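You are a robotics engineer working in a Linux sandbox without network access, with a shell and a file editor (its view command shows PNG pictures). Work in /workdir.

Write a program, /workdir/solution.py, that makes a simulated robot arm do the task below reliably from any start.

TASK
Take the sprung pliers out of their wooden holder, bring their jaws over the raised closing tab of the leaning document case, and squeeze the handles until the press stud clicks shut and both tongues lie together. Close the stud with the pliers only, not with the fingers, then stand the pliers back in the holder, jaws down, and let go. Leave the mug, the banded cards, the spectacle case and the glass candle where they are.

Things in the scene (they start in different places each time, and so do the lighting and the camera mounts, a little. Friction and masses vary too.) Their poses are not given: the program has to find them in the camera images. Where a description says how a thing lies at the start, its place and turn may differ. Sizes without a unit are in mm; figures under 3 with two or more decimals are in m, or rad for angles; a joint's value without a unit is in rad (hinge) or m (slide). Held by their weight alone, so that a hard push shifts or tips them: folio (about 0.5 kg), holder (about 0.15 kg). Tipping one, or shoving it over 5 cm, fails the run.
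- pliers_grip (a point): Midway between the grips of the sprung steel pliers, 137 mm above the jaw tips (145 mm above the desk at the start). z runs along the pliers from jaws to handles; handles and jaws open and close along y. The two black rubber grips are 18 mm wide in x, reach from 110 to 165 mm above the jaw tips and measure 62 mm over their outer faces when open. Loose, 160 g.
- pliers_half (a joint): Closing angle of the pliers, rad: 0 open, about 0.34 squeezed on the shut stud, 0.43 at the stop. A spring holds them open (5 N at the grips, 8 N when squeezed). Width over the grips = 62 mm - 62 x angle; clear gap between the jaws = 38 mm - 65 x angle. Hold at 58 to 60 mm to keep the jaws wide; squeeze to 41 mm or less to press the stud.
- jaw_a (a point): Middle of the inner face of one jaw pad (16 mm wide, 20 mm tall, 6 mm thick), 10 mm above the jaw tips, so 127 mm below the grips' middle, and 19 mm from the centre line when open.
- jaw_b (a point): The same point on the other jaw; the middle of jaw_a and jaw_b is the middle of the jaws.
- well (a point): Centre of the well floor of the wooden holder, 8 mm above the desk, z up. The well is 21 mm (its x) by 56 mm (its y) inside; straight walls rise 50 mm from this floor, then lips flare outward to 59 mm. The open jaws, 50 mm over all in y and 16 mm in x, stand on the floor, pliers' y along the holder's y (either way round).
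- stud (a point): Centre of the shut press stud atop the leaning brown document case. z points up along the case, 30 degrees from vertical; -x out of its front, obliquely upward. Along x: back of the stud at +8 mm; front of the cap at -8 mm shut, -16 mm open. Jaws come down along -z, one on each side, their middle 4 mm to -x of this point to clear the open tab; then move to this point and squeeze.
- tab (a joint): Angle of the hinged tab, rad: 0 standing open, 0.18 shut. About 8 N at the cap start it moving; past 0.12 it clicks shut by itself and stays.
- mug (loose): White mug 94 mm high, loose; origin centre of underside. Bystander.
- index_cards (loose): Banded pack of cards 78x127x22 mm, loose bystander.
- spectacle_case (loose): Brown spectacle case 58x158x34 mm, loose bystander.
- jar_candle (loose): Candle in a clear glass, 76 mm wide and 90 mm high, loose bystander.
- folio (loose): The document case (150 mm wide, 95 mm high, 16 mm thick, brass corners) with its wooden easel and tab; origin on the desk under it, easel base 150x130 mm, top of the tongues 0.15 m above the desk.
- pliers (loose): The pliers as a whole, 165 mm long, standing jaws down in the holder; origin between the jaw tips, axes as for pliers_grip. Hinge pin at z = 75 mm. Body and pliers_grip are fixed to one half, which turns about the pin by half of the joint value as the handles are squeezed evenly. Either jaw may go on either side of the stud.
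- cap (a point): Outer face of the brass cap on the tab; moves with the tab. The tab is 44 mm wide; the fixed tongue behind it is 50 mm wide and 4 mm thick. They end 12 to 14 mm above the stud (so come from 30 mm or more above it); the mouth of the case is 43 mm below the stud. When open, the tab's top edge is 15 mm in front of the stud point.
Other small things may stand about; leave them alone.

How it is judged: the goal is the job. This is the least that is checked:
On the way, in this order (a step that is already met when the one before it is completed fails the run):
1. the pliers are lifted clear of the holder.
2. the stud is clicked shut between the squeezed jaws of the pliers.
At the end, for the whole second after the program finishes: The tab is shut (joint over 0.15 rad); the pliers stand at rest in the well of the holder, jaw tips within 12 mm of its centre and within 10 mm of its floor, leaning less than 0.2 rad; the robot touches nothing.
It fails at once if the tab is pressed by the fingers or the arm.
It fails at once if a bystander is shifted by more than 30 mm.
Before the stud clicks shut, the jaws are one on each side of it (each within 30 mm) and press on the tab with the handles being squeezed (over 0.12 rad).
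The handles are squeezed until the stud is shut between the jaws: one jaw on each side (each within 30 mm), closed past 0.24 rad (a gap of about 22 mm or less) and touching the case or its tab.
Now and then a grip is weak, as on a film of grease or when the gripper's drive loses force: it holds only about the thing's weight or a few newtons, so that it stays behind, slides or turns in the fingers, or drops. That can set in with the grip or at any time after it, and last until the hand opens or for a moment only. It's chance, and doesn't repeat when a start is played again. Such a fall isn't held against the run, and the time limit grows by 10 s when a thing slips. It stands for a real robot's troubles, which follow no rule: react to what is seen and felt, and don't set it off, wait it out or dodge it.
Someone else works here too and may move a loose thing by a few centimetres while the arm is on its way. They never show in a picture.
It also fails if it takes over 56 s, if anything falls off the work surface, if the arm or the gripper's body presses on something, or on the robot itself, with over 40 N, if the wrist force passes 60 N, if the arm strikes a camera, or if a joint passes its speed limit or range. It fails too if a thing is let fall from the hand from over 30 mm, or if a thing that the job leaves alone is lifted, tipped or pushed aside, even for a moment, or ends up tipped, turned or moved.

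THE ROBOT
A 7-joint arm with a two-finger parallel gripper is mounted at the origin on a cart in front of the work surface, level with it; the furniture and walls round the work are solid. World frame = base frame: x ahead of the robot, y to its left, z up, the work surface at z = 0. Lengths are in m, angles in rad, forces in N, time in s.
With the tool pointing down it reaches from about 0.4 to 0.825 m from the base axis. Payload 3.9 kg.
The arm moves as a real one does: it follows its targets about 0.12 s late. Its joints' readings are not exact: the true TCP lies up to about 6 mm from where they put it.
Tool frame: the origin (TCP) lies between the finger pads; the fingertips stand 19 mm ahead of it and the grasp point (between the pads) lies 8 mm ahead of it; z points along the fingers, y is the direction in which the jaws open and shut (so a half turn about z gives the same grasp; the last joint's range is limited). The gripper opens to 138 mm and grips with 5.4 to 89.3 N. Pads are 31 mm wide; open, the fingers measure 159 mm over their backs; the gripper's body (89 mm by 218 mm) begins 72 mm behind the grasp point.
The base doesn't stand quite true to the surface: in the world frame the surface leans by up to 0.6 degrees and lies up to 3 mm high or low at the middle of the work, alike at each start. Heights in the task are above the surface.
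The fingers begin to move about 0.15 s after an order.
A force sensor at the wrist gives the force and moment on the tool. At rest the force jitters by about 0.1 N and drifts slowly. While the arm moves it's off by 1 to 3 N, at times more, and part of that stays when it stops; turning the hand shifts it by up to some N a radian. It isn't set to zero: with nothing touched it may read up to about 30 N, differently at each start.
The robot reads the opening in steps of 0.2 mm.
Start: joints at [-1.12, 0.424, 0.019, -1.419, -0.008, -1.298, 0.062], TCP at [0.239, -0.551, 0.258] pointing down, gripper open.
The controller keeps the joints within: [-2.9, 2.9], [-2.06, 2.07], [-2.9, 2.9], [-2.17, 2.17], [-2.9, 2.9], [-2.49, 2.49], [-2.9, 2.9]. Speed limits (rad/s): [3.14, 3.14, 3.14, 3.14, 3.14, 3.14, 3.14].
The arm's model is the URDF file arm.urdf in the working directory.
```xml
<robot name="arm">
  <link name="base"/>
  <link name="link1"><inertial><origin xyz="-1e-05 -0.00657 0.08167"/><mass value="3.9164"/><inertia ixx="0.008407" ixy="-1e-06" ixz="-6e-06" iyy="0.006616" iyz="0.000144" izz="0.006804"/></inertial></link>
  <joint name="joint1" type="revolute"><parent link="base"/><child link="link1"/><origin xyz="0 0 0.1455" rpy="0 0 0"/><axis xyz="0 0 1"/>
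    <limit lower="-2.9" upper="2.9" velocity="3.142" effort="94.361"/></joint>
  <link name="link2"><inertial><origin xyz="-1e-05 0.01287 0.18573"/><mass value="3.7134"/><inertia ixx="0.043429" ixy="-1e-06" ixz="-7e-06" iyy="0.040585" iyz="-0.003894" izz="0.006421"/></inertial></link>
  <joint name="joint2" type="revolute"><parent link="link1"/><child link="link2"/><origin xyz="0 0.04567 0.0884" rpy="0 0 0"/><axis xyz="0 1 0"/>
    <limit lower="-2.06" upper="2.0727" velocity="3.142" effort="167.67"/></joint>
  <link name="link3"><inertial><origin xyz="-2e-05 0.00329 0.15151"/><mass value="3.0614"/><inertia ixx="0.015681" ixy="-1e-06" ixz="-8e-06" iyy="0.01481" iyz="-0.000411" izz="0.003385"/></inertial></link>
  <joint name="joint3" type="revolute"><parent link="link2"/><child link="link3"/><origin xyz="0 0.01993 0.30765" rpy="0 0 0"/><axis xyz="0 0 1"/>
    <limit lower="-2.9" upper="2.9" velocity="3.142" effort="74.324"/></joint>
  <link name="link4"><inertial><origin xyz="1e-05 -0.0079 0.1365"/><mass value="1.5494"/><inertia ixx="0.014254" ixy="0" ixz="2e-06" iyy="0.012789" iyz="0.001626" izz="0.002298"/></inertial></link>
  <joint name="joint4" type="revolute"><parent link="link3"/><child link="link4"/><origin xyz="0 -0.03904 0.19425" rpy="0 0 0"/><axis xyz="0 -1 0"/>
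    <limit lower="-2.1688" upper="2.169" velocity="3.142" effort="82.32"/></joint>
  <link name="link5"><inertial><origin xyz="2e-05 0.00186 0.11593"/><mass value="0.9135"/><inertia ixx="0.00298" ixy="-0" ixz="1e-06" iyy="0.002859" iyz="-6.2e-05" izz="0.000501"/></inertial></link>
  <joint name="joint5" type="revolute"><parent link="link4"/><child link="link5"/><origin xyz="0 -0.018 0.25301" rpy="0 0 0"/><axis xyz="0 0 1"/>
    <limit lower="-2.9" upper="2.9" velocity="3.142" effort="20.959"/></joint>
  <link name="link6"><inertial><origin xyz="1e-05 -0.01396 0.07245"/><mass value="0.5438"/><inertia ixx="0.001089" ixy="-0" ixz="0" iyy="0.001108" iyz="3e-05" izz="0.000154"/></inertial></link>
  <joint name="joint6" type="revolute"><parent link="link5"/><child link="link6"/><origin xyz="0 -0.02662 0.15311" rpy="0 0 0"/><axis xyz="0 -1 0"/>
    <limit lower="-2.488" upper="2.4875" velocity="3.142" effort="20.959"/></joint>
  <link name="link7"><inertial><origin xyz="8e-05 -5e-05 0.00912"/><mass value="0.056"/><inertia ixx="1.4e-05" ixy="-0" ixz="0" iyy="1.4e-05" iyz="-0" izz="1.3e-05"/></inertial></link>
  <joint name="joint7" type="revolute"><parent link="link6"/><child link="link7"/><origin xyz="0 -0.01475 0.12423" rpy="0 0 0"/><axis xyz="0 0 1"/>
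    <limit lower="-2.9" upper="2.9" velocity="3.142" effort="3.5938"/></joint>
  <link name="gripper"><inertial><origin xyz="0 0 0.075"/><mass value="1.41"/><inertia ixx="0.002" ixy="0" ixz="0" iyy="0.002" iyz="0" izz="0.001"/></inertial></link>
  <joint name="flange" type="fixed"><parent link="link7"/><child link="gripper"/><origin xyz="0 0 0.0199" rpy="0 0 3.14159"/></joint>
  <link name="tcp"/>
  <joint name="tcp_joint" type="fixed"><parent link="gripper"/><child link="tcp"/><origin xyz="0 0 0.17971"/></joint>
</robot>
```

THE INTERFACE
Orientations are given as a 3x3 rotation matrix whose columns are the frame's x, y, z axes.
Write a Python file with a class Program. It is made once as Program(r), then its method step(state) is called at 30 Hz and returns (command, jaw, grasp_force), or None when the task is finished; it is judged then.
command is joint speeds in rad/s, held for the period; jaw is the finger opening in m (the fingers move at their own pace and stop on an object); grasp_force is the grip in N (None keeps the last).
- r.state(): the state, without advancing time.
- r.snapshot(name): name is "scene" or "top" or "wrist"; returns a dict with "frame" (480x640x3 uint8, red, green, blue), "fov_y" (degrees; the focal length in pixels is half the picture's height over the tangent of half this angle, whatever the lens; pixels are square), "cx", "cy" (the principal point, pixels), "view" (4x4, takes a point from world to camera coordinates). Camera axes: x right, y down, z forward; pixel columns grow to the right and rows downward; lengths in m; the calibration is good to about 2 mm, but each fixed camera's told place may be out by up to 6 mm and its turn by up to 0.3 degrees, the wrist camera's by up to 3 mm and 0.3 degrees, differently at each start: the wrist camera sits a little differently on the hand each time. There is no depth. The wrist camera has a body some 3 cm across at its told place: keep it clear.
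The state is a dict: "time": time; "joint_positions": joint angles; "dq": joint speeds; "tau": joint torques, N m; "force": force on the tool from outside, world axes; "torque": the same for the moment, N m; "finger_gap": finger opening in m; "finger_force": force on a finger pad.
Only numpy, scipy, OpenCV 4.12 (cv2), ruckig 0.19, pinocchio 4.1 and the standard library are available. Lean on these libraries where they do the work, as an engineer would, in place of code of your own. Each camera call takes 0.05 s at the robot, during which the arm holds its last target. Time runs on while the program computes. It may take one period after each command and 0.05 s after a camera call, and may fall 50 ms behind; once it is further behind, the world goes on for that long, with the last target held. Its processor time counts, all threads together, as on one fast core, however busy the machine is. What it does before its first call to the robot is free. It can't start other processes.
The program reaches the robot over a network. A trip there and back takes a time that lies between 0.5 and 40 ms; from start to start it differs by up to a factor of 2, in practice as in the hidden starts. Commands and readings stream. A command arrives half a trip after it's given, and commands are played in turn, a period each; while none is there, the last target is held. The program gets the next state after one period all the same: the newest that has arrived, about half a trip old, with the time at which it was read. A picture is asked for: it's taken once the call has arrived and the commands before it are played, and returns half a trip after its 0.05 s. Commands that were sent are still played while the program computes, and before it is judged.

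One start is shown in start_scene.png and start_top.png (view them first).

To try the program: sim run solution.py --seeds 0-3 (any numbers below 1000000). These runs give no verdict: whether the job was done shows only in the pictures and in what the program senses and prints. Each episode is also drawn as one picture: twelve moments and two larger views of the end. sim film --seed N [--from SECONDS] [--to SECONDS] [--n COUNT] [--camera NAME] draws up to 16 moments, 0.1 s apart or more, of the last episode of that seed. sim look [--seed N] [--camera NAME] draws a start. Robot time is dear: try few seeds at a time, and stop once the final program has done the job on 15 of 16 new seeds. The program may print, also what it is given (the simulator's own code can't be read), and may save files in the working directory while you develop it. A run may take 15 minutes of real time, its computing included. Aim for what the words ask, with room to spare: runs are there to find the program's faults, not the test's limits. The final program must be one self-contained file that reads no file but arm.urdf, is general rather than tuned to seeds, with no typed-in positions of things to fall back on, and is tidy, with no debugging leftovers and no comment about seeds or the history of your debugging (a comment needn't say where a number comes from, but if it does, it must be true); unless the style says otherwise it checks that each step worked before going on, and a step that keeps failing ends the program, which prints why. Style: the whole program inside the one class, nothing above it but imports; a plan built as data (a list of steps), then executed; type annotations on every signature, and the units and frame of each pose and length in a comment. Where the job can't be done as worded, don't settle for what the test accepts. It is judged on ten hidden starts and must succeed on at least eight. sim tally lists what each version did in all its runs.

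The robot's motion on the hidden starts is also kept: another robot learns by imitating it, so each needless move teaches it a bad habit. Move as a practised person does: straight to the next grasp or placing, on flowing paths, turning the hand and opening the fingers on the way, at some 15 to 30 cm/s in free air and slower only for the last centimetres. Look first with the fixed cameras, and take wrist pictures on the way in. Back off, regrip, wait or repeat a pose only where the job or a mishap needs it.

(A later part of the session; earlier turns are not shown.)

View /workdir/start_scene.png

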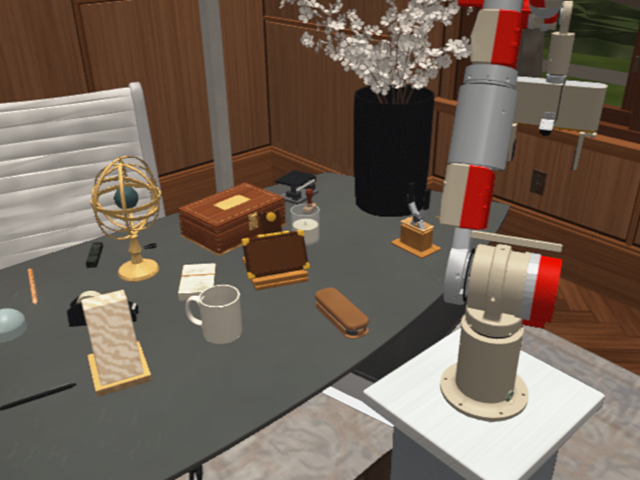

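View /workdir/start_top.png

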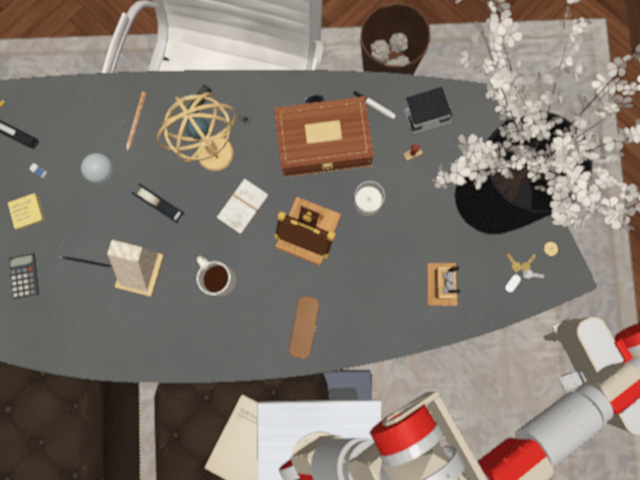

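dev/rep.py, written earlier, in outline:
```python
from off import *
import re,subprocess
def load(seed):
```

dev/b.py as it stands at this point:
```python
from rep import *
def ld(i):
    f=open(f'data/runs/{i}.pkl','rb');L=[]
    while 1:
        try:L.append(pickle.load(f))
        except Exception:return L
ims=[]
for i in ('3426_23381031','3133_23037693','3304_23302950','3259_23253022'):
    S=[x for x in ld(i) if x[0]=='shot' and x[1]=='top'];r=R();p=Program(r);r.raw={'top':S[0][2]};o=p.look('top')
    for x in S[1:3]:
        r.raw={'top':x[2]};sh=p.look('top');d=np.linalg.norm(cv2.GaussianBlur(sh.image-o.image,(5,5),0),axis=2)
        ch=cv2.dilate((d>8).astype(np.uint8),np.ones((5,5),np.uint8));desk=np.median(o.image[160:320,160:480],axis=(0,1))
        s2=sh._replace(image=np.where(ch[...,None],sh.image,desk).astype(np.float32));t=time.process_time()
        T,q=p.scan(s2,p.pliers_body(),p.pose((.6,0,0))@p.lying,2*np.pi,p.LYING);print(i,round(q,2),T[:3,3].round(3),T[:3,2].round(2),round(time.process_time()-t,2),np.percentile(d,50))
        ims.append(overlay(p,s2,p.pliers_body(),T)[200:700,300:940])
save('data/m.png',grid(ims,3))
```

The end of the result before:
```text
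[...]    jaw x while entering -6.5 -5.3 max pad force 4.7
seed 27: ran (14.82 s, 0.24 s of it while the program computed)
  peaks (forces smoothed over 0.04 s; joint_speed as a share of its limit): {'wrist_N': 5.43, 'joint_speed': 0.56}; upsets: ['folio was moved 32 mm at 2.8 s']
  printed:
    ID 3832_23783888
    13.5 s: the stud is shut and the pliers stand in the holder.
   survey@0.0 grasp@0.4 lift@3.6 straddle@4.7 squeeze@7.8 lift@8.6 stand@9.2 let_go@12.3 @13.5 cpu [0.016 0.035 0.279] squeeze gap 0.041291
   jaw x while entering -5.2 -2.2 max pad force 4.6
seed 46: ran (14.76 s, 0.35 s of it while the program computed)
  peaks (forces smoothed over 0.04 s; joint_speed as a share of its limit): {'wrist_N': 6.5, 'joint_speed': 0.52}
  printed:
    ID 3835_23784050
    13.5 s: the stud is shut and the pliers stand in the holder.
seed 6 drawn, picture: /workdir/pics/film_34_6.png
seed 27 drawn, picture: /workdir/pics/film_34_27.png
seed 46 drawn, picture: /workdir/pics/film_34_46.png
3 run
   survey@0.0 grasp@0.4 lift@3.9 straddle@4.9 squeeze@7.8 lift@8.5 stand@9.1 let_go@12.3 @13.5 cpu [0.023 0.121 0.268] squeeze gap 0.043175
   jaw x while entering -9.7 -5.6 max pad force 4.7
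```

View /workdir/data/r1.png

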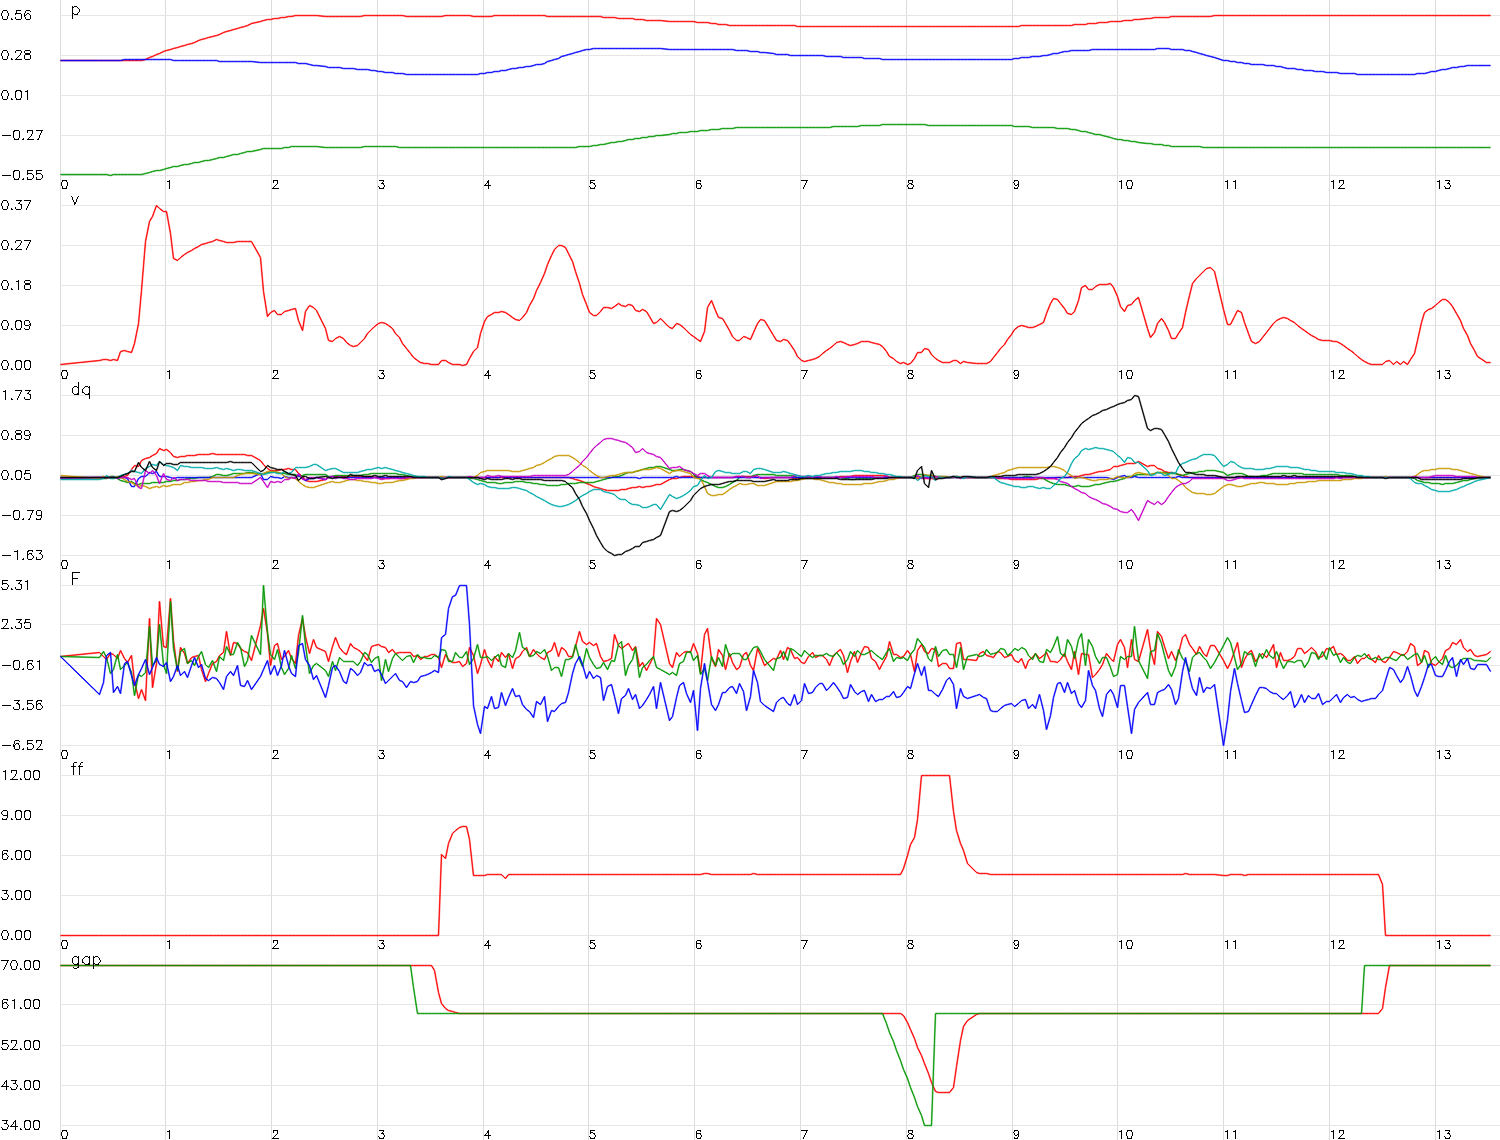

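```bash
cd /workdir && md5sum solution.py && sim run solution.py --seeds 100-107
```

```text
abf4570d33ae3732b9077eb698cc2633  solution.py
seed 100: ran (17.92 s, 0.23 s of it while the program computed)
  peaks (forces smoothed over 0.04 s; joint_speed as a share of its limit): {'wrist_N': 9.07, 'joint_speed': 0.39}
  printed:
    16.6 s: the stud is shut and the pliers stand in the holder.
seed 101: ran (15.06 s, 0.23 s of it while the program computed)
  peaks (forces smoothed over 0.04 s; joint_speed as a share of its limit): {'wrist_N': 7.05, 'joint_speed': 0.37}
  printed:
    13.8 s: the stud is shut and the pliers stand in the holder.
seed 102: ran (14.42 s, 0.23 s of it while the program computed)
  peaks (forces smoothed over 0.04 s; joint_speed as a share of its limit): {'wrist_N': 8.65, 'joint_speed': 0.3}
  printed:
    13.1 s: the stud is shut and the pliers stand in the holder.
seed 103: ran (16.19 s, 0.23 s of it while the program computed)
  peaks (forces smoothed over 0.04 s; joint_speed as a share of its limit): {'wrist_N': 9.31, 'joint_speed': 0.28}; upsets: ['folio was moved 18 mm at 2.3 s']
  printed:
    14.9 s: the stud is shut and the pliers stand in the holder.
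seed 104: ran (16.17 s, 0.25 s of it while the program computed)
  peaks (forces smoothed over 0.04 s; joint_speed as a share of its limit): {'wrist_N': 7.79, 'joint_speed': 0.4}
  printed:
    14.9 s: the stud is shut and the pliers stand in the holder.
seed 105: ran (14.97 s, 0.24 s of it while the program computed)
  peaks (forces smoothed over 0.04 s; joint_speed as a share of its limit): {'wrist_N': 5.21, 'joint_speed': 0.29}
  printed:
    13.7 s: the stud is shut and the pliers stand in the holder.
seed 106: ran (16.9 s, 0.24 s of it while the program computed)
  peaks (forces smoothed over 0.04 s; joint_speed as a share of its limit): {'wrist_N': 6.73, 'joint_speed': 0.21}
  printed:
    15.6 s: the stud is shut and the pliers stand in the holder.
seed 107: ran (14.24 s, 0.25 s of it while the program computed)
  peaks (forces smoothed over 0.04 s; joint_speed as a share of its limit): {'wrist_N': 5.25, 'joint_speed': 0.41}
  printed:
    12.9 s: the stud is shut and the pliers stand in the holder.
seed 100 drawn, picture: /workdir/pics/film_42_100.png
seed 101 drawn, picture: /workdir/pics/film_42_101.png
seed 102 drawn, picture: /workdir/pics/film_42_102.png
seed 103 drawn, picture: /workdir/pics/film_42_103.png
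seed 104 drawn, picture: /workdir/pics/film_42_104.png
seed 105 drawn, picture: /workdir/pics/film_42_105.png
seed 106 drawn, picture: /workdir/pics/film_42_106.png
seed 107 drawn, picture: /workdir/pics/film_42_107.png
8 run
```

```bash
cd /workdir && sim run solution.py --seeds 108-115; sim film --seed 100 --from 6 --to 16.5 --n 16 --camera wrist; sim tally | tail -2
```

```text
seed 108: ran (14.21 s, 0.25 s of it while the program computed)
  peaks (forces smoothed over 0.04 s; joint_speed as a share of its limit): {'wrist_N': 7.17, 'joint_speed': 0.33}; upsets: ['folio was moved 27 mm at 7.4 s']
  printed:
    12.9 s: the stud is shut and the pliers stand in the holder.
seed 109: ran (18.29 s, 0.27 s of it while the program computed)
  peaks (forces smoothed over 0.04 s; joint_speed as a share of its limit): {'wrist_N': 7.44, 'joint_speed': 0.36}
  printed:
    17.0 s: the stud is shut and the pliers stand in the holder.
seed 110: ran (18.34 s, 0.25 s of it while the program computed)
  peaks (forces smoothed over 0.04 s; joint_speed as a share of its limit): {'wrist_N': 6.37, 'joint_speed': 0.25}
  printed:
    17.0 s: the stud is shut and the pliers stand in the holder.
seed 111: ran (16.45 s, 0.33 s of it while the program computed)
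  peaks (forces smoothed over 0.04 s; joint_speed as a share of its limit): {'wrist_N': 8.25, 'joint_speed': 0.36}
  printed:
    15.2 s: the stud is shut and the pliers stand in the holder.
seed 112: ran (17.93 s, 0.28 s of it while the program computed)
  peaks (forces smoothed over 0.04 s; joint_speed as a share of its limit): {'wrist_N': 7.65, 'joint_speed': 0.27}
  printed:
    16.6 s: the stud is shut and the pliers stand in the holder.
seed 113: ran (15.21 s, 0.25 s of it while the program computed)
  peaks (forces smoothed over 0.04 s; joint_speed as a share of its limit): {'wrist_N': 7.04, 'joint_speed': 0.4}
  printed:
    13.9 s: the stud is shut and the pliers stand in the holder.
seed 114: ran (16.81 s, 0.25 s of it while the program computed)
  peaks (forces smoothed over 0.04 s; joint_speed as a share of its limit): {'wrist_N': 7.27, 'joint_speed': 0.31}
  printed:
    15.5 s: the stud is shut and the pliers stand in the holder.
seed 115: ran (15.05 s, 0.26 s of it while the program computed)
  peaks (forces smoothed over 0.04 s; joint_speed as a share of its limit): {'wrist_N': 5.19, 'joint_speed': 0.44}
  printed:
    13.8 s: the stud is shut and the pliers stand in the holder.
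seed 108 drawn, picture: /workdir/pics/film_50_108.png
seed 109 drawn, picture: /workdir/pics/film_50_109.png
seed 110 drawn, picture: /workdir/pics/film_50_110.png
seed 111 drawn, picture: /workdir/pics/film_50_111.png
seed 112 drawn, picture: /workdir/pics/film_50_112.png
seed 113 drawn, picture: /workdir/pics/film_50_113.png
seed 114 drawn, picture: /workdir/pics/film_50_114.png
seed 115 drawn, picture: /workdir/pics/film_50_115.png
8 run
picture: /workdir/pics/part_4_100.png
version 9, dev/logged.py: 3 runs, on seeds 6,27,46; peak wrist force 7 N, highest fall 0 mm, largest shift of a thing to be left alone 0 mm
version 10, solution.py as it stands: 16 runs, on seeds 100-115; peak wrist force 9 N, highest fall 0 mm, largest shift of a thing to be left alone 3 mm
```

```bash
cd /workdir && sim film --seed 108 --from 6.4 --to 9.4 --n 16 --camera wrist | tee /tmp/o; cp $(awk '{print $2}' /tmp/o) data/k0.png; python3 - <<'E'
import cv2,glob,numpy as np
ims=[]
for s in range(100,116):
    im=cv2.imread(glob.glob(f'pics/film_*_{s}.png')[0]);w=im[675:1010,100:500];t=cv2.resize(im[800:1000,740:1080],None,fx=1.675,fy=1.675,interpolation=cv2.INTER_CUBIC)[:335]
    o=np.hstack([w,t]);cv2.putText(o,str(s),(5,50),0,1,(0,255,255),2);ims.append(o)
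for k in (0,1): cv2.imwrite(f'data/v{k}.png',np.vstack([np.hstack(ims[8*k+i:8*k+i+2]) for i in range(0,8,2)]))
E
```

View /workdir/data/k0.png

View /workdir/data/v0.png

View /workdir/data/v1.png

```text
picture: /workdir/pics/part_5_108.png
```

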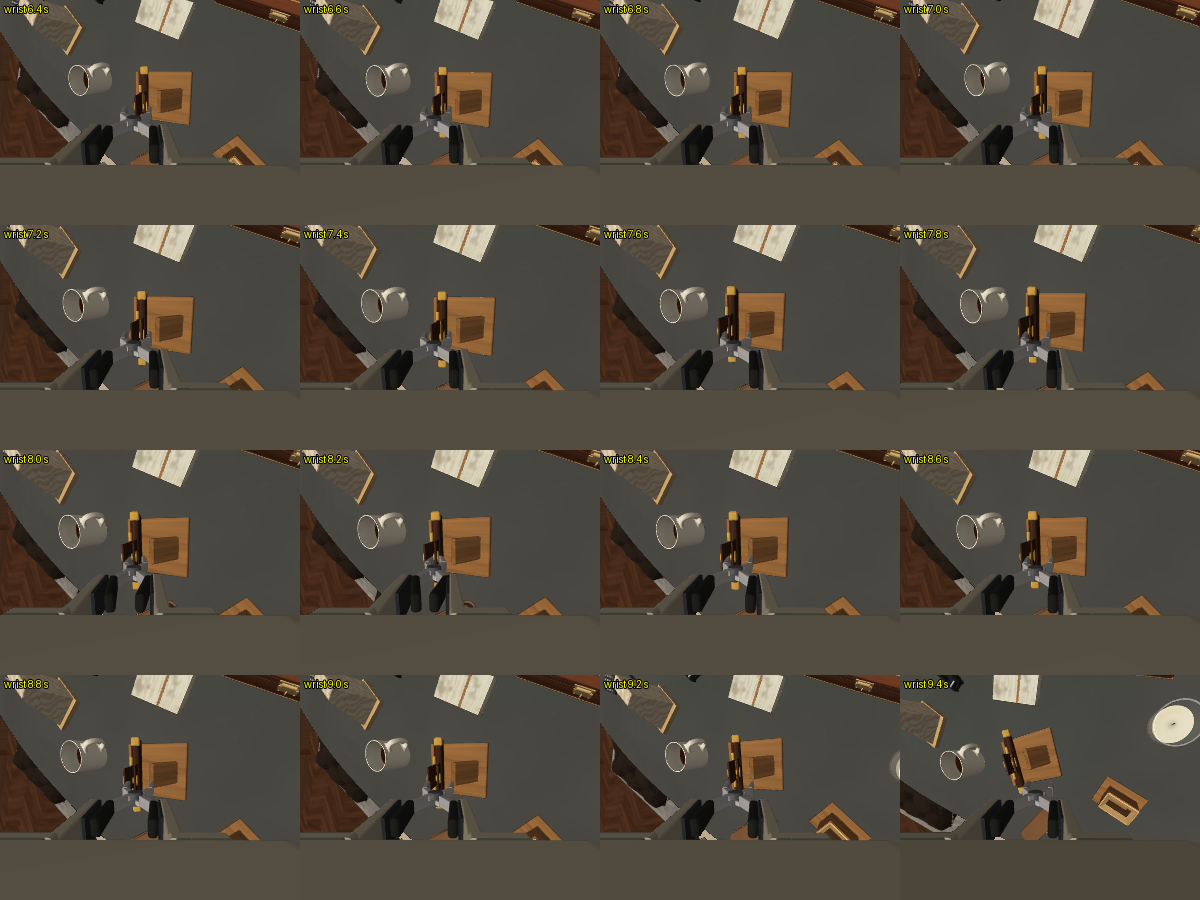

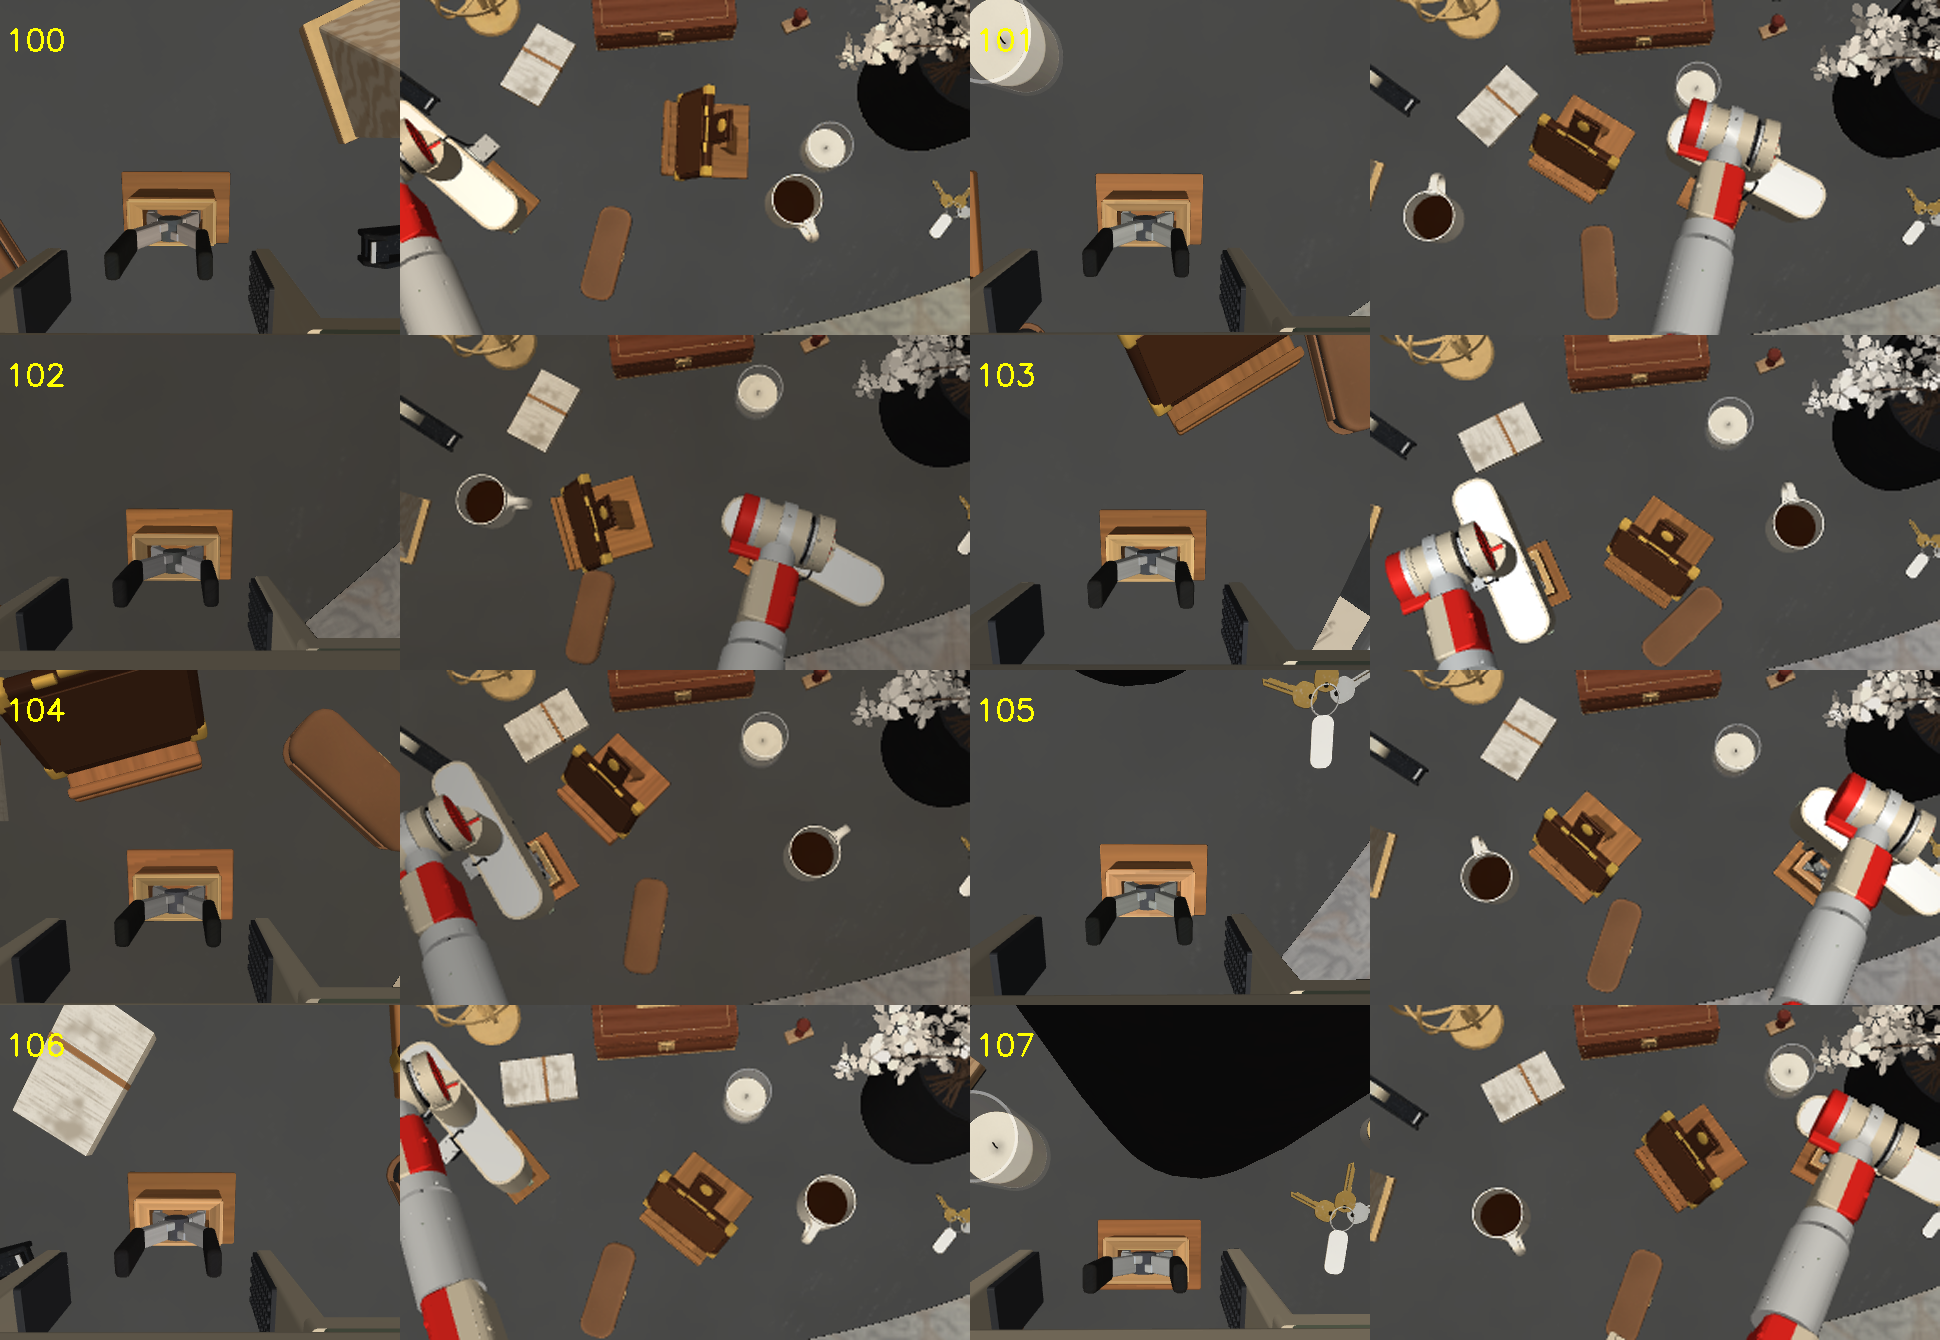

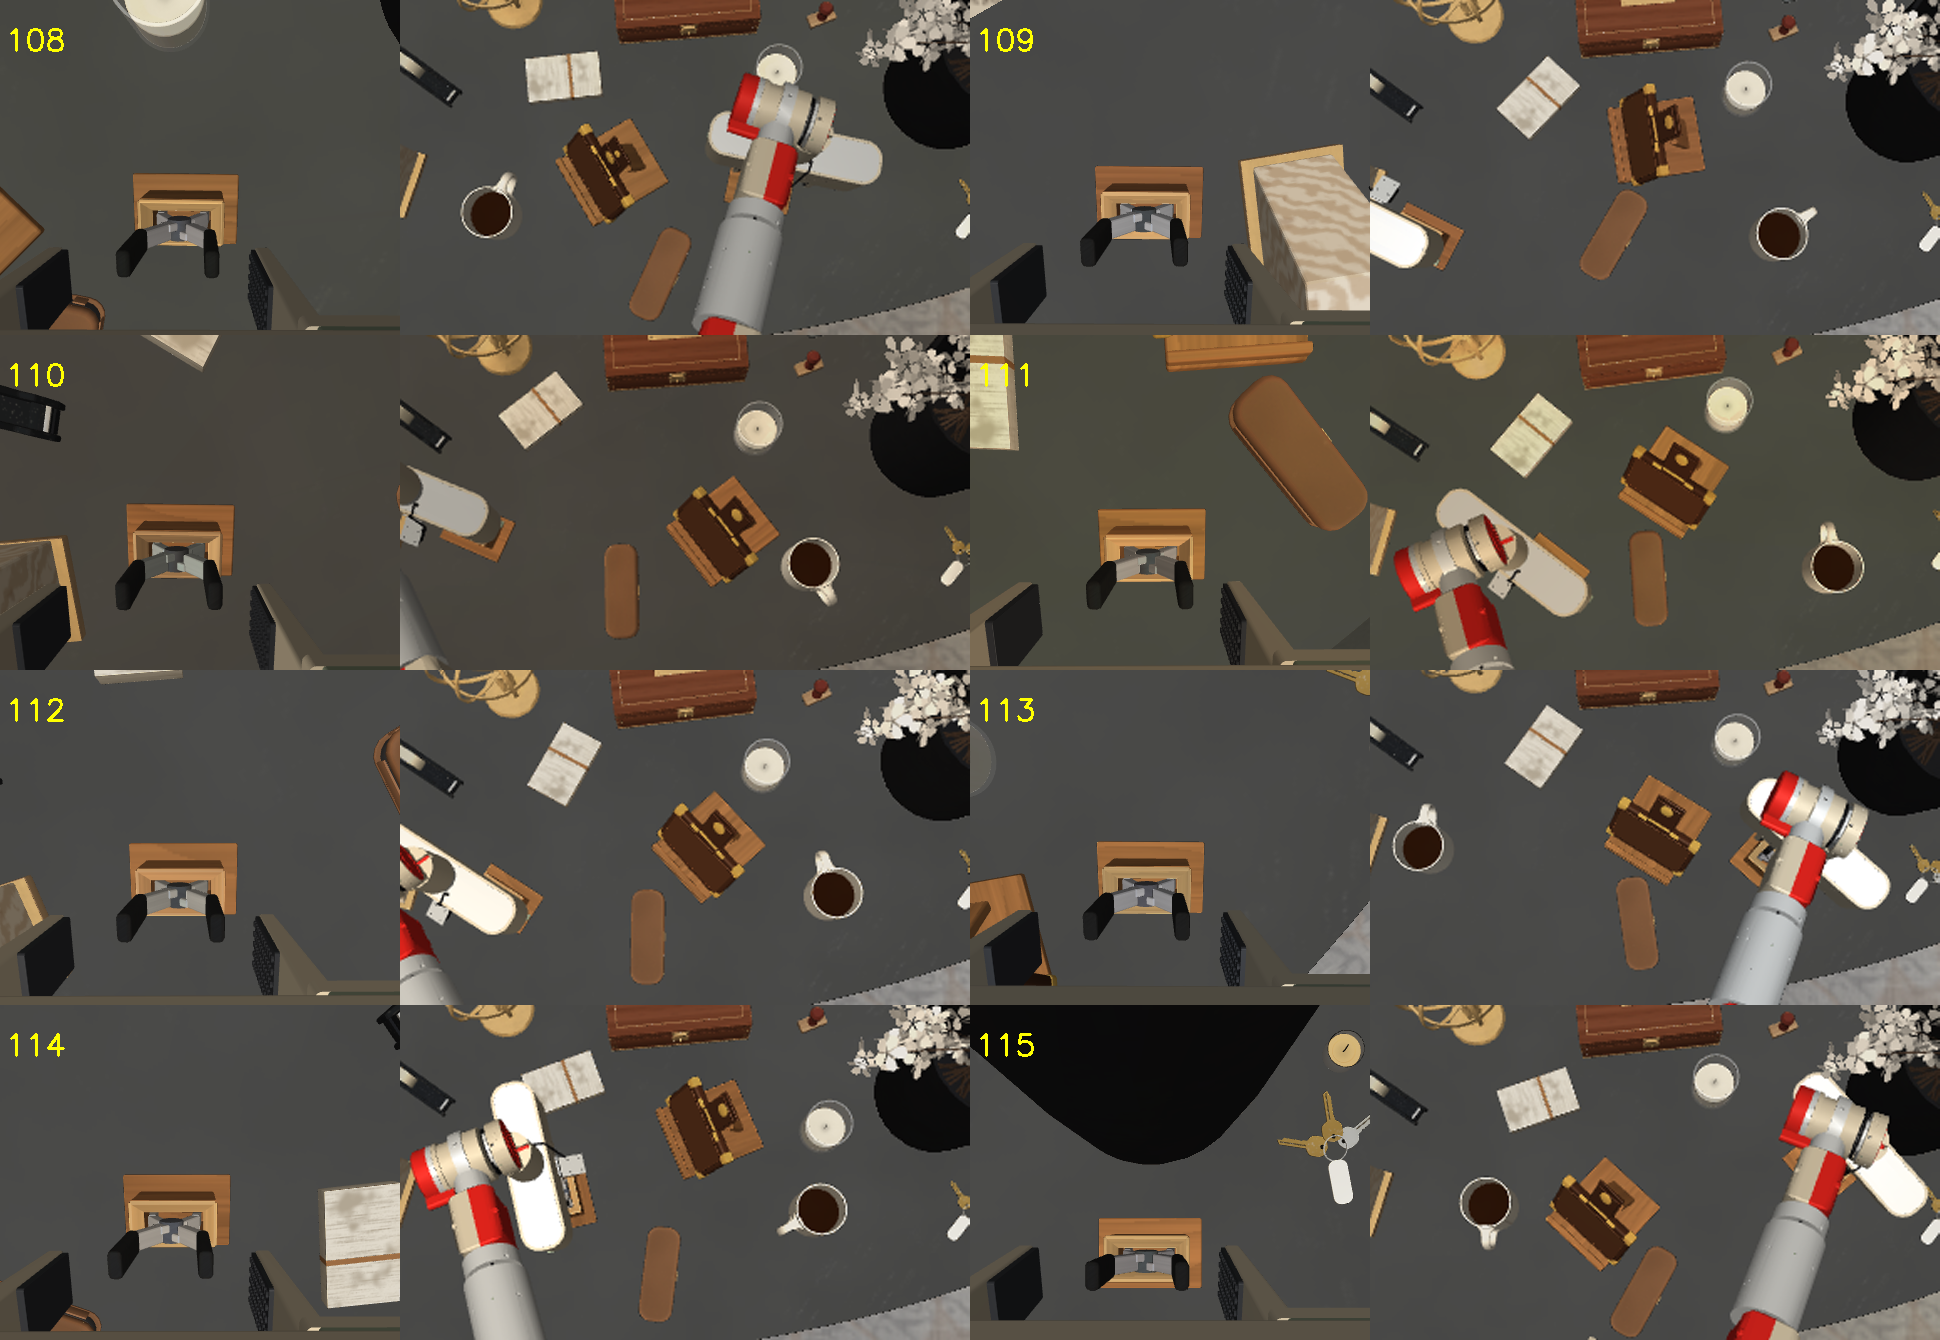

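```bash
cd /workdir && cat > dev/b.py <<'E'
from rep import *
import glob
r=R();p=Program(r);D=[]
for f in sorted(glob.glob('data/runs/*.pkl')):
    fh=open(f,'rb');L=[]
    while 1:
        try:L.append(pickle.load(fh))
        except Exception:break
    ph='';last=None;case=held=None;err=None
    for i,x in enumerate(L):
        if x[0]=='st':ph=x[4]
        if x[0]=='shot' and x[1]=='wrist':
            if mount is None if (mount:=None if i<2 else mount0) is None else False: pass
            if i<2: mount0=np.linalg.inv(x[2]['view']@fk(x[3]['joint_positions']))
            if ph=='straddle':last=x
            if ph=='squeeze' and last is not None: D.append((last,x,case,held,err,mount0));last=None
        if x[0]=='fit':
            if len(x[1][0])==12 and x[6]>.6:case=x[5];v=x[7];t=x[8]
            if x[3]==p.IN_HAND: held=np.linalg.inv(x[8])@x[5];err=(x[7],x[8],last[2]['view']) if last is not None else err
print(len(D));O=[]
for a,b,case,held,(v,t,rv),_ in D:
    told=np.linalg.inv(rv@t);me=np.linalg.inv(rv@t)@v@t;o=[]
    for x in (a,b):
        p.told_mount,p.mount_error=told,me;r.raw={'wrist':x[2]};o.append((p.look('wrist')._asdict(),x[3]))
    O.append((o,case,held))
pickle.dump(O,open('data/tab.pkl','wb'));ims=[]
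for o,case,held in O[::2][:12]:
    for sh,st in o:
        sh=p.Shot(**sh);u=p.project(sh,(sh.view@case@p.stud)[:3,3]).astype(int);im=np.clip(sh.image@np.linalg.inv(p.MIX).T,0,255).astype(np.uint8)
        ims.append(cv2.resize(im[u[1]-55:u[1]+45,u[0]-40:u[0]+40],None,fx=3,fy=3,interpolation=cv2.INTER_CUBIC))
save('data/m.png',grid(ims,8))
E
sed -i '/if mount is None/d; /if i<2: mount0/d; s/,err,mount0))/,err,0))/' dev/b.py; python3 dev/b.py
```

View /workdir/data/m.png

```text
15
```

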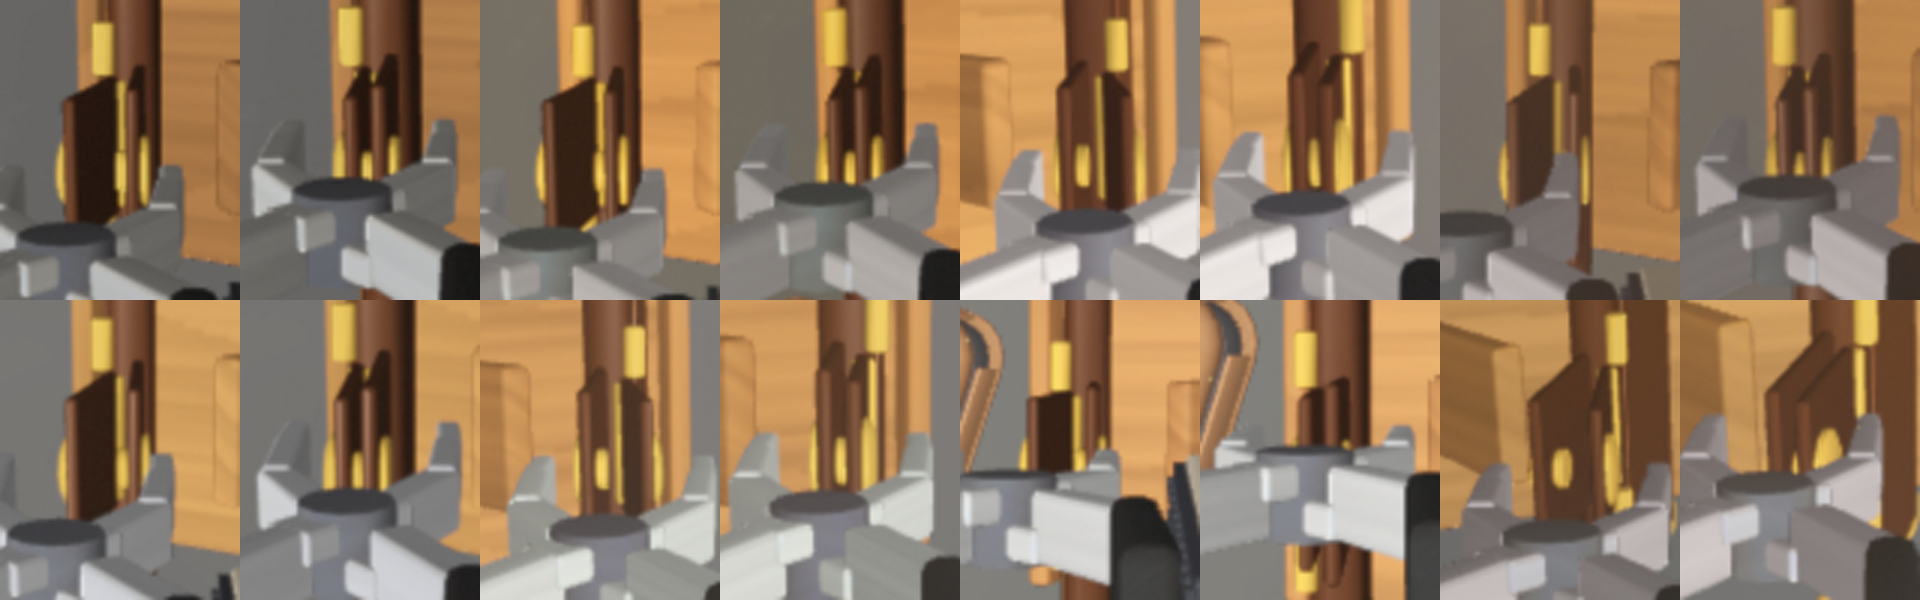

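```bash
cd /workdir && python3 - <<'E'
import sys; sys.path.insert(0,'dev')
from rep import *
p=Program(R());p.place='hand'
for o,case,held in pickle.load(open('data/tab.pkl','rb')):
    sh=p.Shot(**o[1][0]);p.state=o[1][1];p.held=held
    g=p.pose((*case[:2,3],0),(0,0,np.arctan2(case[1,0],case[0,0])));T,q=p.fit(sh,p.case_body(),g,p.ON_DESK,p.hand_body(sh))
    print(round(q,2),((np.linalg.inv(T@p.stud)@sh.tool@held@[0,0,-p.JAWS,1])[:3]*1e3).round(1),'case shift',round(p.distance(T@p.stud,case@p.stud)*1e3,1),p.state['finger_gap'])
E
for s in $(seq 100 115); do f=$(sim film --seed $s --camera top --n 2 | awk '{print $2}'); cp $f data/t$s.png; done; python3 -c "
import cv2;print(cv2.imread('/workdir/data/t100.png').shape)"
```

```text
0.89 [-0.7  2.9 -2.3] case shift 2.1 0.057619
0.86 [ 2.7  1.2 -1.1] case shift 1.9 0.057619
0.89 [-1.   2.  -0.9] case shift 3.5 0.057619
0.86 [ 3.6 -1.7 -1.1] case shift 1.6 0.057619
0.82 [-1.5  2.3 -2.2] case shift 3.2 0.057619
0.86 [ 2.3  1.2 -0.5] case shift 1.2 0.057619
0.82 [ 1.6  3.5 -2.5] case shift 1.7 0.057619
0.82 [-0.1  1.7 -2.4] case shift 2.4 0.057776
0.87 [ 2.6  2.4 -1.7] case shift 1.6 0.057619
0.88 [-0.   3.6 -2.1] case shift 1.3 0.057619
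0.89 [ 0.8  2.6 -1.3] case shift 1.5 0.057619
0.85 [-0.7  2.3 -1.8] case shift 2.6 0.057619
0.92 [ 0.7  4.3 -0.3] case shift 1.8 0.057619
0.94 [4.5 0.  0.7] case shift 2.3 0.057776
0.93 [ 3.8 -3.3 -0. ] case shift 0.7 0.057933
(450, 1200, 3)
```

```bash
cd /workdir && python3 - <<'E'
import cv2,numpy as np
ims=[]
for s in range(100,116):
    im=cv2.imread(f'data/t{s}.png');a,b=im[:,:600].astype(int),im[:,600:].astype(int);d=np.abs(a-b).max(2)>18
    o=(a//2).astype(np.uint8);o[d]=(0,255,255);o=o[90:330,90:540].copy();cv2.putText(o,str(s),(5,20),0,.7,(255,255,255),2);ims.append(o)
cv2.imwrite('data/m.png',np.vstack([np.hstack(ims[i:i+4]) for i in range(0,16,4)]))
E
```

View /workdir/data/m.png

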